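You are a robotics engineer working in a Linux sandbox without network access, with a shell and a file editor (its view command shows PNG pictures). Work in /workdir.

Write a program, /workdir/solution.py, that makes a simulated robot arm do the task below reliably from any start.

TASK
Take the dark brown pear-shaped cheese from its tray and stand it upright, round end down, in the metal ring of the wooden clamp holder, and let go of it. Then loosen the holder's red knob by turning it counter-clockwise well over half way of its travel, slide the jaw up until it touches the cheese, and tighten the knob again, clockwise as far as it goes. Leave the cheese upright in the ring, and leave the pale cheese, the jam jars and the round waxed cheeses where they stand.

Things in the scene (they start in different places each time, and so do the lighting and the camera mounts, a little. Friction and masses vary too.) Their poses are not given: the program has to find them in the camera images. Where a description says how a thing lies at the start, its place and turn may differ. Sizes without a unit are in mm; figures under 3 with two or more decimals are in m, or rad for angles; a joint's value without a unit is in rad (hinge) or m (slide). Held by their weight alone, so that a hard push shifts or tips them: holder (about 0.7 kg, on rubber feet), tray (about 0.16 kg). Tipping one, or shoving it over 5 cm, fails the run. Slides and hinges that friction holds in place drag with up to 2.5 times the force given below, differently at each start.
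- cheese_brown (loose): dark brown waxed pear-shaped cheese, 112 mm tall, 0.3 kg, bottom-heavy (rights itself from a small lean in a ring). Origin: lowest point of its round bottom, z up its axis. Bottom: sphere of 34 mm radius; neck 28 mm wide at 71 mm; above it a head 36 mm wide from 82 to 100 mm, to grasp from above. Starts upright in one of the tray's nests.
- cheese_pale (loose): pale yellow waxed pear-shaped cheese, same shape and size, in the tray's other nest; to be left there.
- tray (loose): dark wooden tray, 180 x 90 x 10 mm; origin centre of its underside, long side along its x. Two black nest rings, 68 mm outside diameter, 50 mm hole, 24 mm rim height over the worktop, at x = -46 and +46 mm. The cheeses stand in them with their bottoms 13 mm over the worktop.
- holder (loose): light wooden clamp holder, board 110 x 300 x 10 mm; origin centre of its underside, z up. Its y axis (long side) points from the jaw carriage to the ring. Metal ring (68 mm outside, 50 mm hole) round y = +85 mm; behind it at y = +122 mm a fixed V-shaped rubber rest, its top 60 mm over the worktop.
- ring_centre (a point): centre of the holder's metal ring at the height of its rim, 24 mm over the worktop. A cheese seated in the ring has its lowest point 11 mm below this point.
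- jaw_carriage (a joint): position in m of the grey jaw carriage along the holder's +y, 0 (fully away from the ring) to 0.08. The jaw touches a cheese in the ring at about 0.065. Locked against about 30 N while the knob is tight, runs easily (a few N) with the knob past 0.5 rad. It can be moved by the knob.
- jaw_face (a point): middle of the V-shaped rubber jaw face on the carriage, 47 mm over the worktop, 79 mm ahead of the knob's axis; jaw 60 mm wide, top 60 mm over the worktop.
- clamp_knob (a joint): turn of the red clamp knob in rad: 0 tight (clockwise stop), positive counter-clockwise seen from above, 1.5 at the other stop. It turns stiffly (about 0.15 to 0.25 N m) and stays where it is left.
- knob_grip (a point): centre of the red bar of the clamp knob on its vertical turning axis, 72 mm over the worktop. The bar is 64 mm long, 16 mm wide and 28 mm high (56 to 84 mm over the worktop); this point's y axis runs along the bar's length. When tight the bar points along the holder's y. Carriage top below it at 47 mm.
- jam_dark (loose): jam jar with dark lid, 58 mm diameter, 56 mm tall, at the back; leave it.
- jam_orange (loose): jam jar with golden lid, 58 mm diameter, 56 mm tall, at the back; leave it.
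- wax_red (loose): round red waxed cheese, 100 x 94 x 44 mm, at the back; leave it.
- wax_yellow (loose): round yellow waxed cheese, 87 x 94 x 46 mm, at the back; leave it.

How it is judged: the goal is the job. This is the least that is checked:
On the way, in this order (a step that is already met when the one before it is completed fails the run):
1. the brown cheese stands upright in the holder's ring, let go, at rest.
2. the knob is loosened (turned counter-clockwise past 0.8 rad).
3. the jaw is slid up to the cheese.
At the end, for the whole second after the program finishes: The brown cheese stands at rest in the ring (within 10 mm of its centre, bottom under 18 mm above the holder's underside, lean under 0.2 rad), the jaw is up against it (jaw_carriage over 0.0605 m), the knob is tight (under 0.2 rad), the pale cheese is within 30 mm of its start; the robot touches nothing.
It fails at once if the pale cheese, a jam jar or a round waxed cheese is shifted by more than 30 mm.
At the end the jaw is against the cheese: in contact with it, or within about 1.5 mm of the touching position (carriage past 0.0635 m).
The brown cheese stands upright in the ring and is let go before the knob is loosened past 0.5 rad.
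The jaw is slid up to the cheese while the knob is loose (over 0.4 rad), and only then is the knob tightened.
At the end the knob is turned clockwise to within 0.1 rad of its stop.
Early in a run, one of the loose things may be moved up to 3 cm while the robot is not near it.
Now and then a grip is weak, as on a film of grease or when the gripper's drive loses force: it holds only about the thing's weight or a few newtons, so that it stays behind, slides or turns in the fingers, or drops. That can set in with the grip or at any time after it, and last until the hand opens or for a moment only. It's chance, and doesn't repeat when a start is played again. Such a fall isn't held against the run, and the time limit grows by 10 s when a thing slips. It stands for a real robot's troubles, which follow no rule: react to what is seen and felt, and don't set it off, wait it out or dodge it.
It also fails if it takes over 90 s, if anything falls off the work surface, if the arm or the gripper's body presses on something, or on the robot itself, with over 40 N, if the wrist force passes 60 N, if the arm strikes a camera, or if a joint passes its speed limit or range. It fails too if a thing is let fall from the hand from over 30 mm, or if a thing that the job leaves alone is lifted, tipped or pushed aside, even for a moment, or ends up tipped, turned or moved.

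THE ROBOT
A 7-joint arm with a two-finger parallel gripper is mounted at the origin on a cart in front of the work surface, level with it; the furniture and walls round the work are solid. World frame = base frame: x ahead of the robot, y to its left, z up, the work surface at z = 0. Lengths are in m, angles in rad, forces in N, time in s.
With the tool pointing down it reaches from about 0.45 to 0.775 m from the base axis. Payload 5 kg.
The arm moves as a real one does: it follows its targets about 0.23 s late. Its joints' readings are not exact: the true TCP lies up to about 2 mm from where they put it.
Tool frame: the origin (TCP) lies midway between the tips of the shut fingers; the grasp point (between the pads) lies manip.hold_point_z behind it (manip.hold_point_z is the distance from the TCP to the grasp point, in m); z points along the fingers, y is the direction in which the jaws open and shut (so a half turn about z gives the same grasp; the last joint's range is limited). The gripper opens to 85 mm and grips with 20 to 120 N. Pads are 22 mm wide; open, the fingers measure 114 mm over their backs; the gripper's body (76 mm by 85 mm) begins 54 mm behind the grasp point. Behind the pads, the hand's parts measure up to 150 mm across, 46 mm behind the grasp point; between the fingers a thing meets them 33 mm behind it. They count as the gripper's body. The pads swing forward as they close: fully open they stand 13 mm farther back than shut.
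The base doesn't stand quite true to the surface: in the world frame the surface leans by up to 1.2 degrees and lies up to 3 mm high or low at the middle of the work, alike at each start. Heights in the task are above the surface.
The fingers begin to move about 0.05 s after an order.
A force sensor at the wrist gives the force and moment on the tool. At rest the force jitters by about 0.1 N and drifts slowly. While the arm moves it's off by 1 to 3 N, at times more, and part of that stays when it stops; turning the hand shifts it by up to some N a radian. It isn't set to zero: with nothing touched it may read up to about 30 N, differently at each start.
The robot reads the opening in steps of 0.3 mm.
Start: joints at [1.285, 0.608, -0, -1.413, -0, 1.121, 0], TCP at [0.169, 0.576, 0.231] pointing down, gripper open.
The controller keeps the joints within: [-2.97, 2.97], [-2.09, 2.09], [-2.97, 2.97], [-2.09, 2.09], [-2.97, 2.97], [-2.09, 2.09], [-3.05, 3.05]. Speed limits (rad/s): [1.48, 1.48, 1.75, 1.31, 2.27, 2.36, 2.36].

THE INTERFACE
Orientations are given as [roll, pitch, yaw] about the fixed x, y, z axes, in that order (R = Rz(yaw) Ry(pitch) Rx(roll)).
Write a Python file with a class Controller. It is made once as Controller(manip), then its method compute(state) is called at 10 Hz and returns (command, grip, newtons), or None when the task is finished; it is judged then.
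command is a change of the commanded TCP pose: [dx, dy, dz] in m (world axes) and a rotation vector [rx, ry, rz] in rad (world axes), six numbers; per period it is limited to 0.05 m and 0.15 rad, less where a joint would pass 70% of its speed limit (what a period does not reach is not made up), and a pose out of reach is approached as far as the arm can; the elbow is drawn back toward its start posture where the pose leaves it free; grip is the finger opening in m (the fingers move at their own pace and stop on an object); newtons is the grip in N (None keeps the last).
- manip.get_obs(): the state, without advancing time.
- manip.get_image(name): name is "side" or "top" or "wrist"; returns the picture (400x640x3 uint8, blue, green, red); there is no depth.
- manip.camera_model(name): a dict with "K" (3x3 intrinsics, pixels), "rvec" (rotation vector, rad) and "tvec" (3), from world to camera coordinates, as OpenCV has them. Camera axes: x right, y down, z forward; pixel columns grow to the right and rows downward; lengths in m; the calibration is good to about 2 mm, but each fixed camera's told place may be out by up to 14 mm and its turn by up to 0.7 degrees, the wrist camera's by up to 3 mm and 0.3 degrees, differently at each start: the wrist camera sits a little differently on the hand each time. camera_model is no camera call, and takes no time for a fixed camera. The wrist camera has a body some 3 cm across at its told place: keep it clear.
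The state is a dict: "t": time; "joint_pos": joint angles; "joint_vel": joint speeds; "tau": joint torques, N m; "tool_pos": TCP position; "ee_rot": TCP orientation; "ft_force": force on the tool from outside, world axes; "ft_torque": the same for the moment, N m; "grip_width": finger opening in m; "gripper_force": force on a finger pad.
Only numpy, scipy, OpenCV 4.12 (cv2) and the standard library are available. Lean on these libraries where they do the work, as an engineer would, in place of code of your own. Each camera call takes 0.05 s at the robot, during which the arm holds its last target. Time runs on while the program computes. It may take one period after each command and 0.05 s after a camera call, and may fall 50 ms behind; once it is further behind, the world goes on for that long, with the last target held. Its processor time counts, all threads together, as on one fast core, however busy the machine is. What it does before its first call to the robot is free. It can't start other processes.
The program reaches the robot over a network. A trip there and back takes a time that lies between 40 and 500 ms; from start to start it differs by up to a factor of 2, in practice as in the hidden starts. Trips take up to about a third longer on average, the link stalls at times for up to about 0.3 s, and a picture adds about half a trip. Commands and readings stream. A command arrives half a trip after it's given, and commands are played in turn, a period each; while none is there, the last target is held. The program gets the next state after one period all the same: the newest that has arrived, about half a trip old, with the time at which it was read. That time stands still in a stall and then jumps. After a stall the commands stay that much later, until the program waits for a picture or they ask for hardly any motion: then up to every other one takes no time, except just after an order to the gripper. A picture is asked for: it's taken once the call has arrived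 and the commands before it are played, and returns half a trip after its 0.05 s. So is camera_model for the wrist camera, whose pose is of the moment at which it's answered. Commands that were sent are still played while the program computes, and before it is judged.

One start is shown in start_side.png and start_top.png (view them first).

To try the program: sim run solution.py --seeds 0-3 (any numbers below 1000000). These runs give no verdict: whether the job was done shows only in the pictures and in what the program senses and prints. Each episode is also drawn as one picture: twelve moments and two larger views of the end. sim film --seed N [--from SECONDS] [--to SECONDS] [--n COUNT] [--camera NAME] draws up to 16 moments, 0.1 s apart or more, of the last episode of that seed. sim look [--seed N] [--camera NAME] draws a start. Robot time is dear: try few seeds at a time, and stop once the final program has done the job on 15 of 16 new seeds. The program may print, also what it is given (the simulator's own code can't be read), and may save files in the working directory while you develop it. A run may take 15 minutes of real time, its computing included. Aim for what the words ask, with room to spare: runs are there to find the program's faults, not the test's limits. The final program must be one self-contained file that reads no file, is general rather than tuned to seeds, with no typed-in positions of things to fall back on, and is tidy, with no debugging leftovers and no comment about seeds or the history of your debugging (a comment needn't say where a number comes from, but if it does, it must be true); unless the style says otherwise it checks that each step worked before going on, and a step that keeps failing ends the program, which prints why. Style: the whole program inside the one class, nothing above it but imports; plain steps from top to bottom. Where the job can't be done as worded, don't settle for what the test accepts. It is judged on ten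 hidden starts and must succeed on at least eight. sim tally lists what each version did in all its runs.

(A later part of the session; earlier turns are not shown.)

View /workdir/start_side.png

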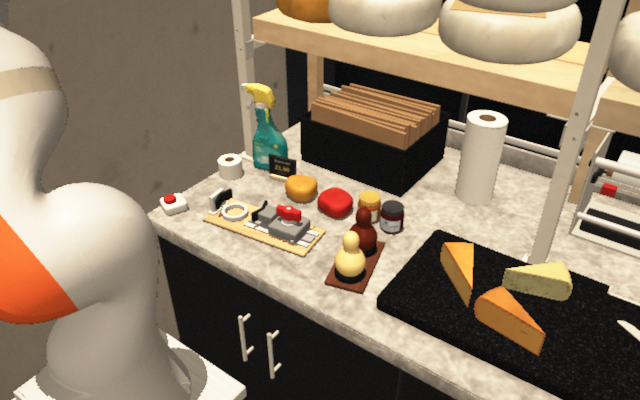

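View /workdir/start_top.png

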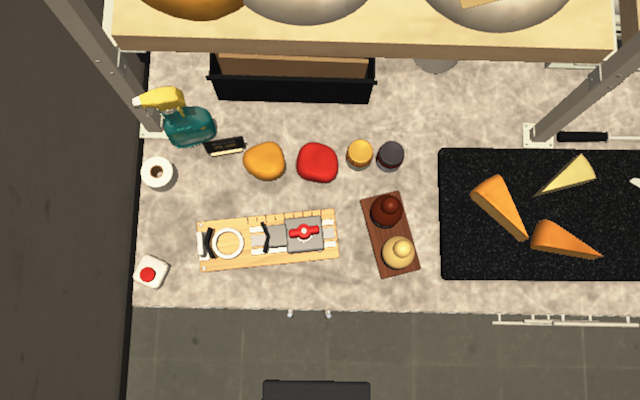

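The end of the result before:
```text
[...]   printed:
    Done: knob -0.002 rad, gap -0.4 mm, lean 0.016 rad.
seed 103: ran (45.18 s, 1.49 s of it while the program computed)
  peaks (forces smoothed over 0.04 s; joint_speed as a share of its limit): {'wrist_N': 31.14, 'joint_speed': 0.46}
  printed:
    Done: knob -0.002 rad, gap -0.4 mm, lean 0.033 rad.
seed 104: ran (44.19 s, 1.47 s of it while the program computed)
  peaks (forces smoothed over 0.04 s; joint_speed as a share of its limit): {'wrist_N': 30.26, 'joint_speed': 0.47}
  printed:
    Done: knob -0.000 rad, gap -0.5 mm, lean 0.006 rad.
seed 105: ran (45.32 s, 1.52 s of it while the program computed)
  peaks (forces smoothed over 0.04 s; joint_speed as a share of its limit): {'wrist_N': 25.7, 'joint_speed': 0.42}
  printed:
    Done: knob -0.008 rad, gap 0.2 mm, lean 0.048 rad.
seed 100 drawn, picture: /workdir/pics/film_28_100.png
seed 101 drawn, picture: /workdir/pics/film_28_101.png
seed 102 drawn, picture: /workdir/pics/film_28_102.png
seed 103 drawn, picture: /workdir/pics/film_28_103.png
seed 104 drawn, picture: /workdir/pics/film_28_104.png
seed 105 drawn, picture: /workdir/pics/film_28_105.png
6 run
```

```bash
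cd /workdir; sim run solution.py --seeds 106-115; python3 - <<'E'
import glob,cv2,numpy as np
o=[]
for s in range(100,116):
    im=cv2.imread(glob.glob(f'pics/film_*_{s}.png')[0]); t=cv2.resize(im[675:,:600],(480,360)); cv2.putText(t,str(s),(400,30),0,.9,(255,0,255),2); o.append(t)
cv2.imwrite('m.png',np.vstack([np.hstack(o[i:i+4]) for i in range(0,16,4)]))
E
```

View /workdir/m.png

```text
seed 106: ran (45.51 s, 1.72 s of it while the program computed)
  peaks (forces smoothed over 0.04 s; joint_speed as a share of its limit): {'wrist_N': 24.61, 'joint_speed': 0.45}
  printed:
    Done: knob 0.001 rad, gap 0.1 mm, lean 0.037 rad.
seed 107: ran (44.28 s, 1.13 s of it while the program computed)
  peaks (forces smoothed over 0.04 s; joint_speed as a share of its limit): {'wrist_N': 24.37, 'joint_speed': 0.46}
  printed:
    Done: knob -0.001 rad, gap 0.4 mm, lean 0.015 rad.
seed 108: ran (47.63 s, 1.98 s of it while the program computed)
  peaks (forces smoothed over 0.04 s; joint_speed as a share of its limit): {'wrist_N': 30.02, 'joint_speed': 0.42}
  printed:
    Done: knob -0.002 rad, gap -0.1 mm, lean 0.018 rad.
seed 109: ran (45.76 s, 1.56 s of it while the program computed)
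  peaks (forces smoothed over 0.04 s; joint_speed as a share of its limit): {'wrist_N': 31.15, 'joint_speed': 0.44}
  printed:
    Done: knob 0.001 rad, gap -0.4 mm, lean 0.039 rad.
seed 110: ran (43.66 s, 1.35 s of it while the program computed)
  peaks (forces smoothed over 0.04 s; joint_speed as a share of its limit): {'wrist_N': 27.31, 'joint_speed': 0.49}
  printed:
    Done: knob 0.001 rad, gap -0.1 mm, lean 0.007 rad.
seed 111: ran (46.4 s, 1.15 s of it while the program computed)
  peaks (forces smoothed over 0.04 s; joint_speed as a share of its limit): {'wrist_N': 26.15, 'joint_speed': 0.45}
  printed:
    Done: knob -0.001 rad, gap 0.1 mm, lean 0.019 rad.
seed 112: ran (44.53 s, 1.3 s of it while the program computed)
  peaks (forces smoothed over 0.04 s; joint_speed as a share of its limit): {'wrist_N': 26.28, 'joint_speed': 0.44}
  printed:
    Done: knob -0.000 rad, gap -0.0 mm, lean 0.028 rad.
seed 113: ran (49.36 s, 1.45 s of it while the program computed)
  peaks (forces smoothed over 0.04 s; joint_speed as a share of its limit): {'wrist_N': 27.61, 'joint_speed': 0.42}
  printed:
    The grip on the cheese did not hold; looking for it again.
    Done: knob -0.001 rad, gap -0.4 mm, lean 0.014 rad.
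seed 114: ran (46.21 s, 1.09 s of it while the program computed)
  peaks (forces smoothed over 0.04 s; joint_speed as a share of its limit): {'wrist_N': 27.16, 'joint_speed': 0.44}
  printed:
    Done: knob -0.001 rad, gap -0.2 mm, lean 0.022 rad.
seed 115: ran (45.57 s, 0.97 s of it while the program computed)
  peaks (forces smoothed over 0.04 s; joint_speed as a share of its limit): {'wrist_N': 26.9, 'joint_speed': 0.51}
  printed:
    Done: knob 0.000 rad, gap -0.3 mm, lean 0.018 rad.
seed 106 drawn, picture: /workdir/pics/film_38_106.png
seed 107 drawn, picture: /workdir/pics/film_38_107.png
seed 108 drawn, picture: /workdir/pics/film_38_108.png
seed 109 drawn, picture: /workdir/pics/film_38_109.png
seed 110 drawn, picture: /workdir/pics/film_38_110.png
seed 111 drawn, picture: /workdir/pics/film_38_111.png
seed 112 drawn, picture: /workdir/pics/film_38_112.png
seed 113 drawn, picture: /workdir/pics/film_38_113.png
seed 114 drawn, picture: /workdir/pics/film_38_114.png
seed 115 drawn, picture: /workdir/pics/film_38_115.png
10 run
```

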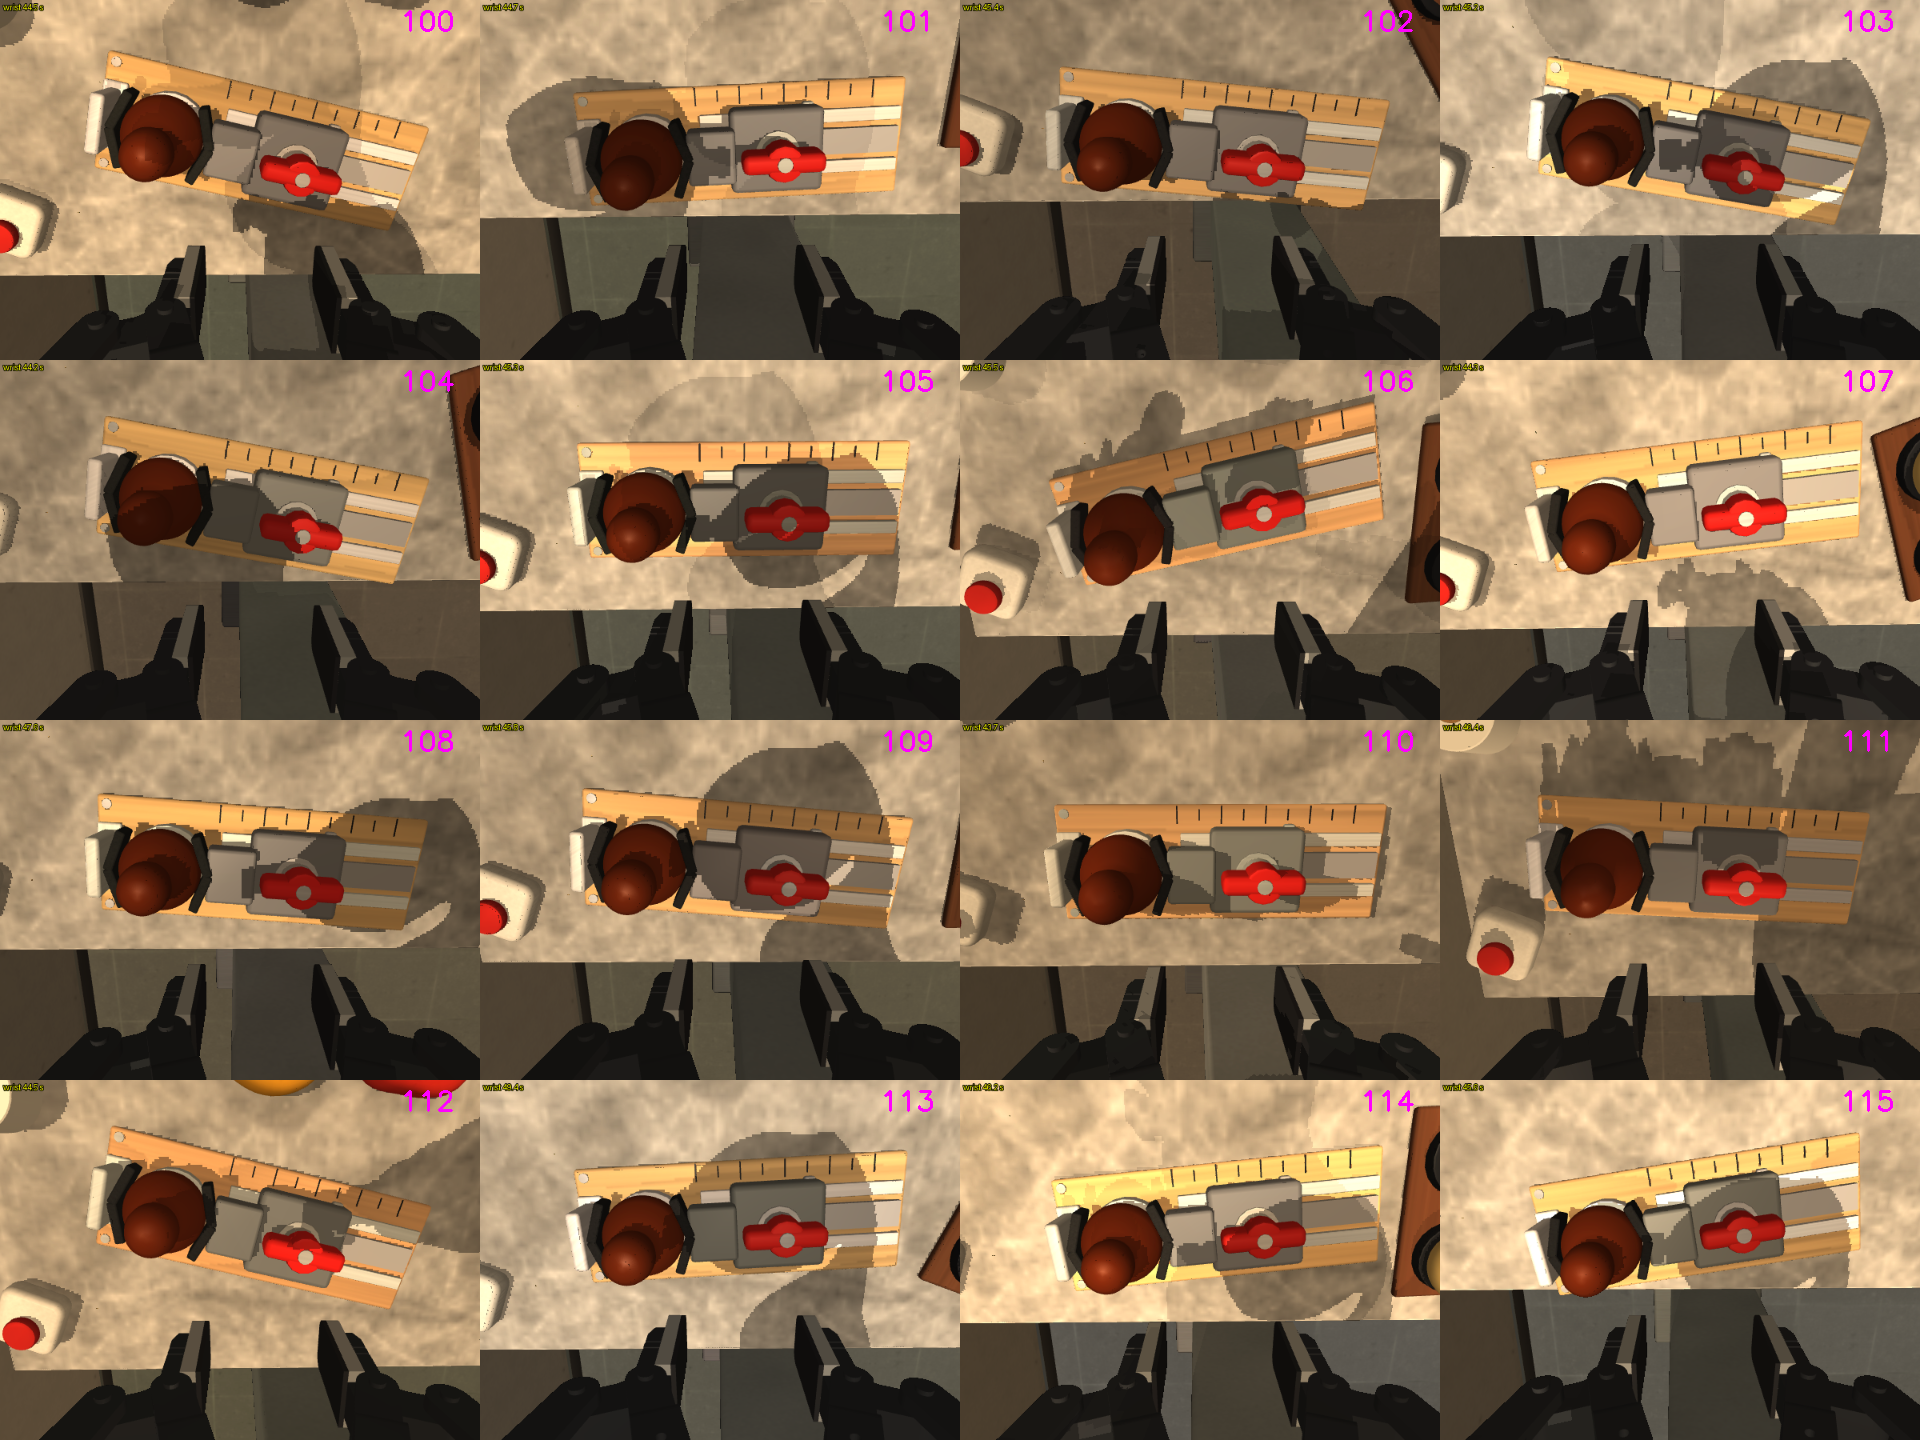

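```bash
cd /workdir; sim tally | tail -8; grep -n -i -E "seed|DEV|note|open\(" solution.py; sim film --seed 113 --from 8.5 --to 18 --n 16 --camera wrist; python3 - <<'E'
import glob,cv2,numpy as np
o=[]
for s in range(100,116):
    im=cv2.imread(glob.glob(f'pics/film_*_{s}.png')[0])
    a=im[0:225,300:600][80:185,55:215]; b=im[450:675,900:1200][80:185,55:215]
    o.append(cv2.resize(np.hstack([a,b]),None,fx=2,fy=2,interpolation=cv2.INTER_CUBIC))
o+= [o[0]*0]*2
cv2.imwrite('m.png',np.vstack([np.hstack(o[i:i+3]) for i in range(0,18,3)]))
E
cp $(ls -t pics/part_*_113.png | head -1) m2.png
```

View /workdir/m2.png

View /workdir/m.png

```text
version 6, dev.py: 2 runs, on seeds 4-5; peak wrist force 4 N, highest fall 46 mm, largest shift of a thing to be left alone 3 mm
version 7, dev.py: 6 runs, on seeds 4-9; peak wrist force 47 N, highest fall 8 mm, largest shift of a thing to be left alone 0 mm
version 8, dev.py: 2 runs, on seeds 4-5; peak wrist force 4 N, highest fall 58 mm, largest shift of a thing to be left alone 12 mm
version 9, dev.py: 1 runs, on seeds 7; peak wrist force 5 N, highest fall 33 mm, largest shift of a thing to be left alone 0 mm
version 10, dev.py: 1 runs, on seeds 7; peak wrist force 2 N, highest fall 0 mm, largest shift of a thing to be left alone 0 mm
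version 11, dev.py: 2 runs, on seeds 4-5; peak wrist force 28 N, highest fall 66 mm, largest shift of a thing to be left alone 12 mm
version 12, dev.py: 1 runs, on seeds 10; peak wrist force 20 N, highest fall 0 mm, largest shift of a thing to be left alone 0 mm
version 13, solution.py as it stands: 16 runs, on seeds 100-115; peak wrist force 31 N, highest fall 0 mm, largest shift of a thing to be left alone 2 mm
picture: /workdir/pics/part_4_113.png
```

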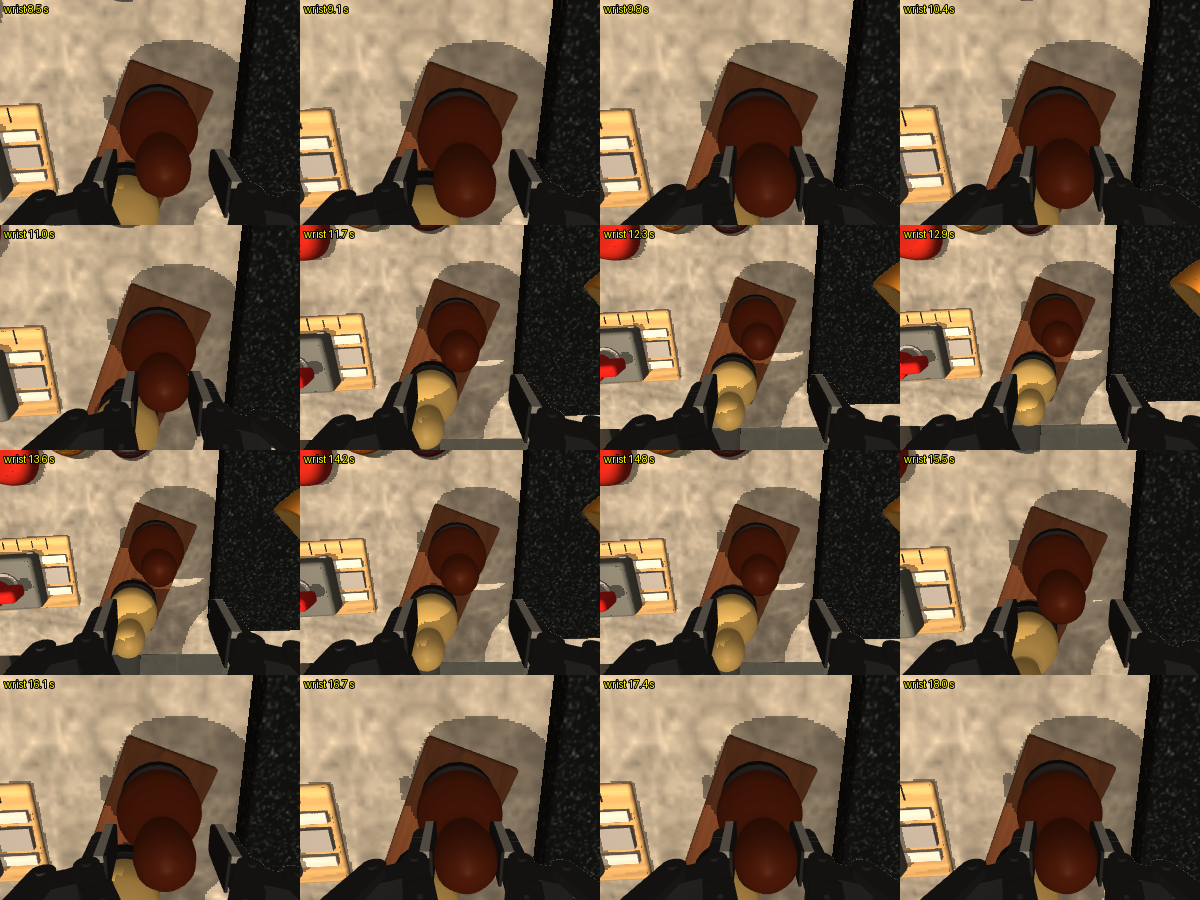

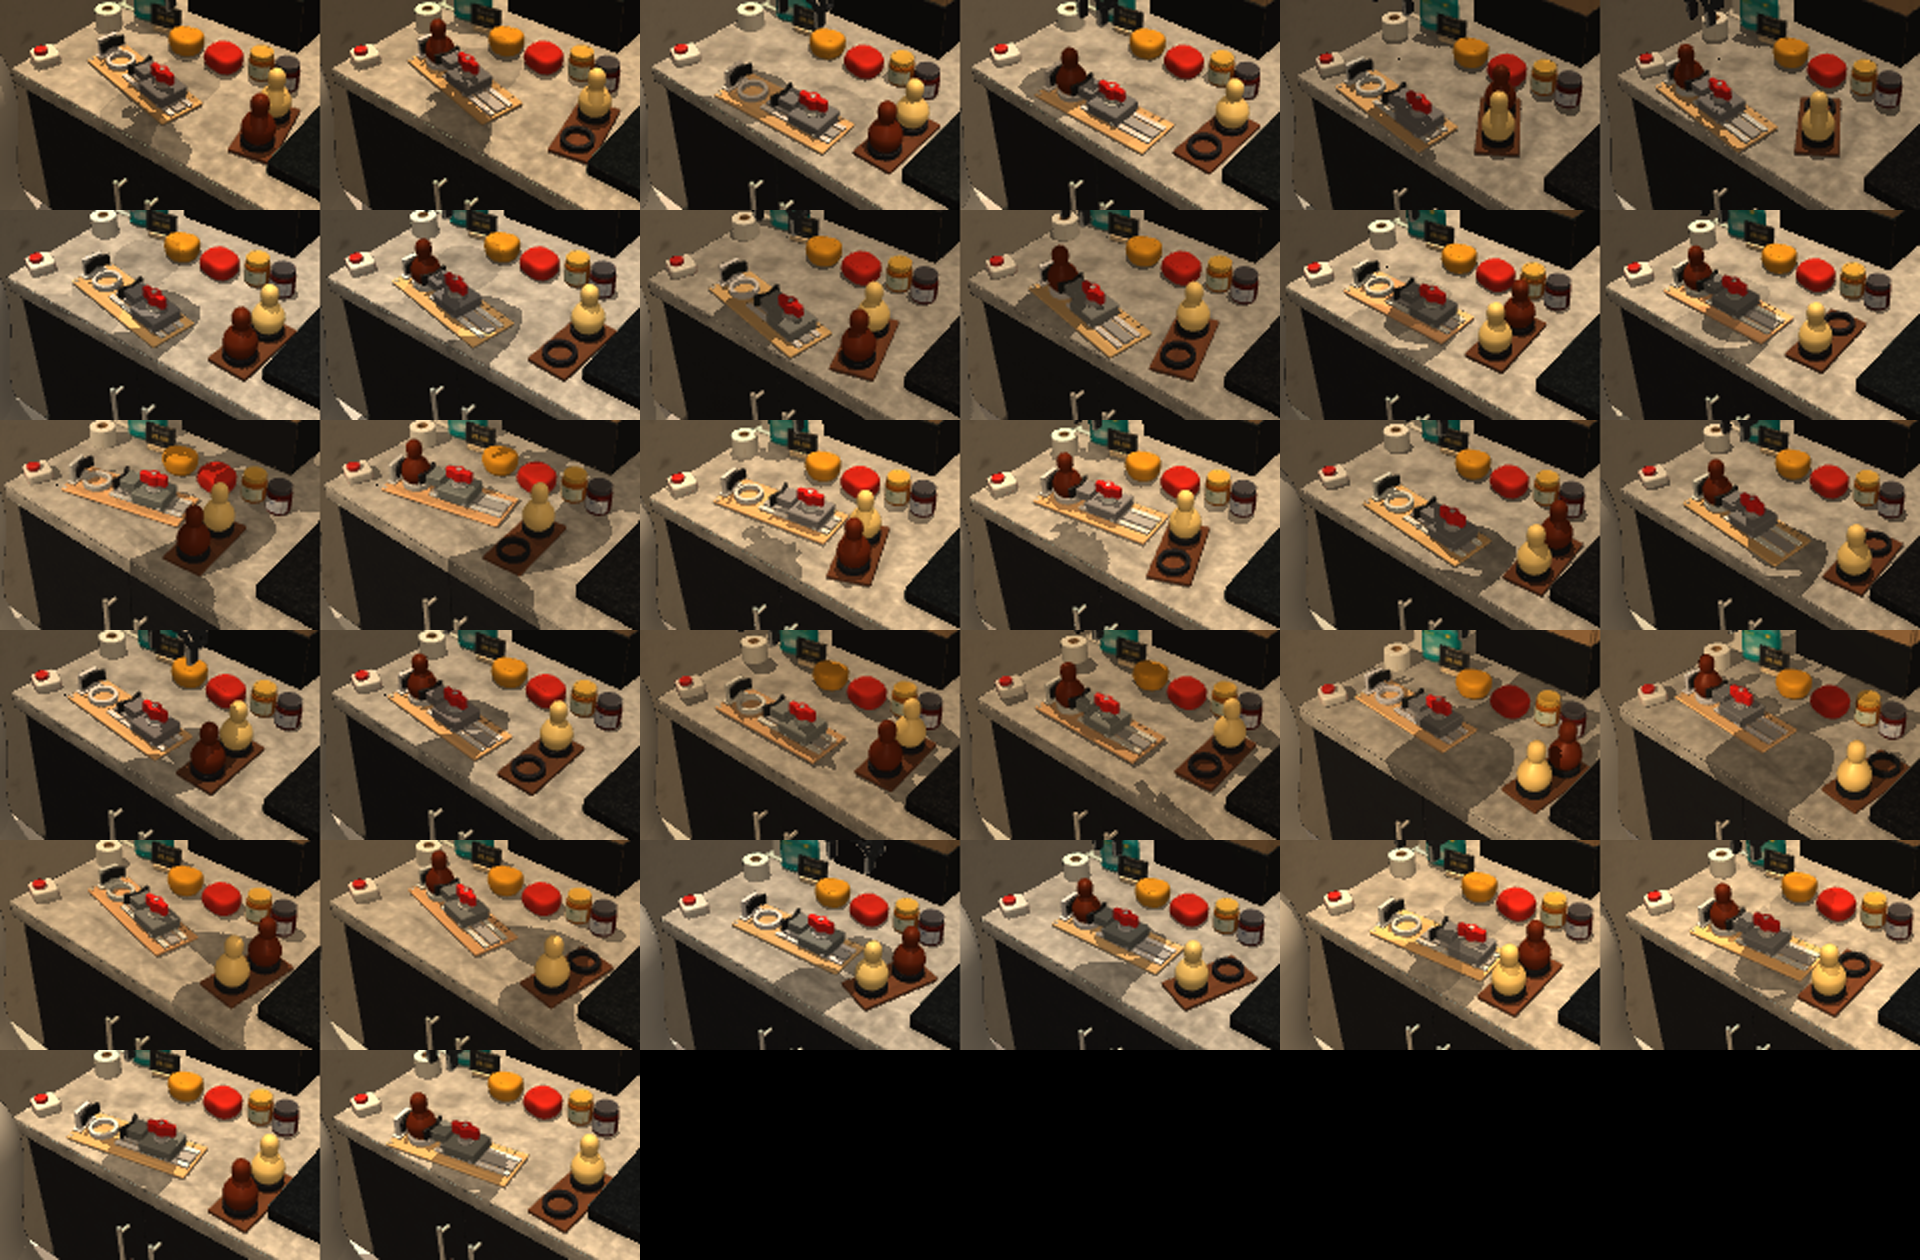

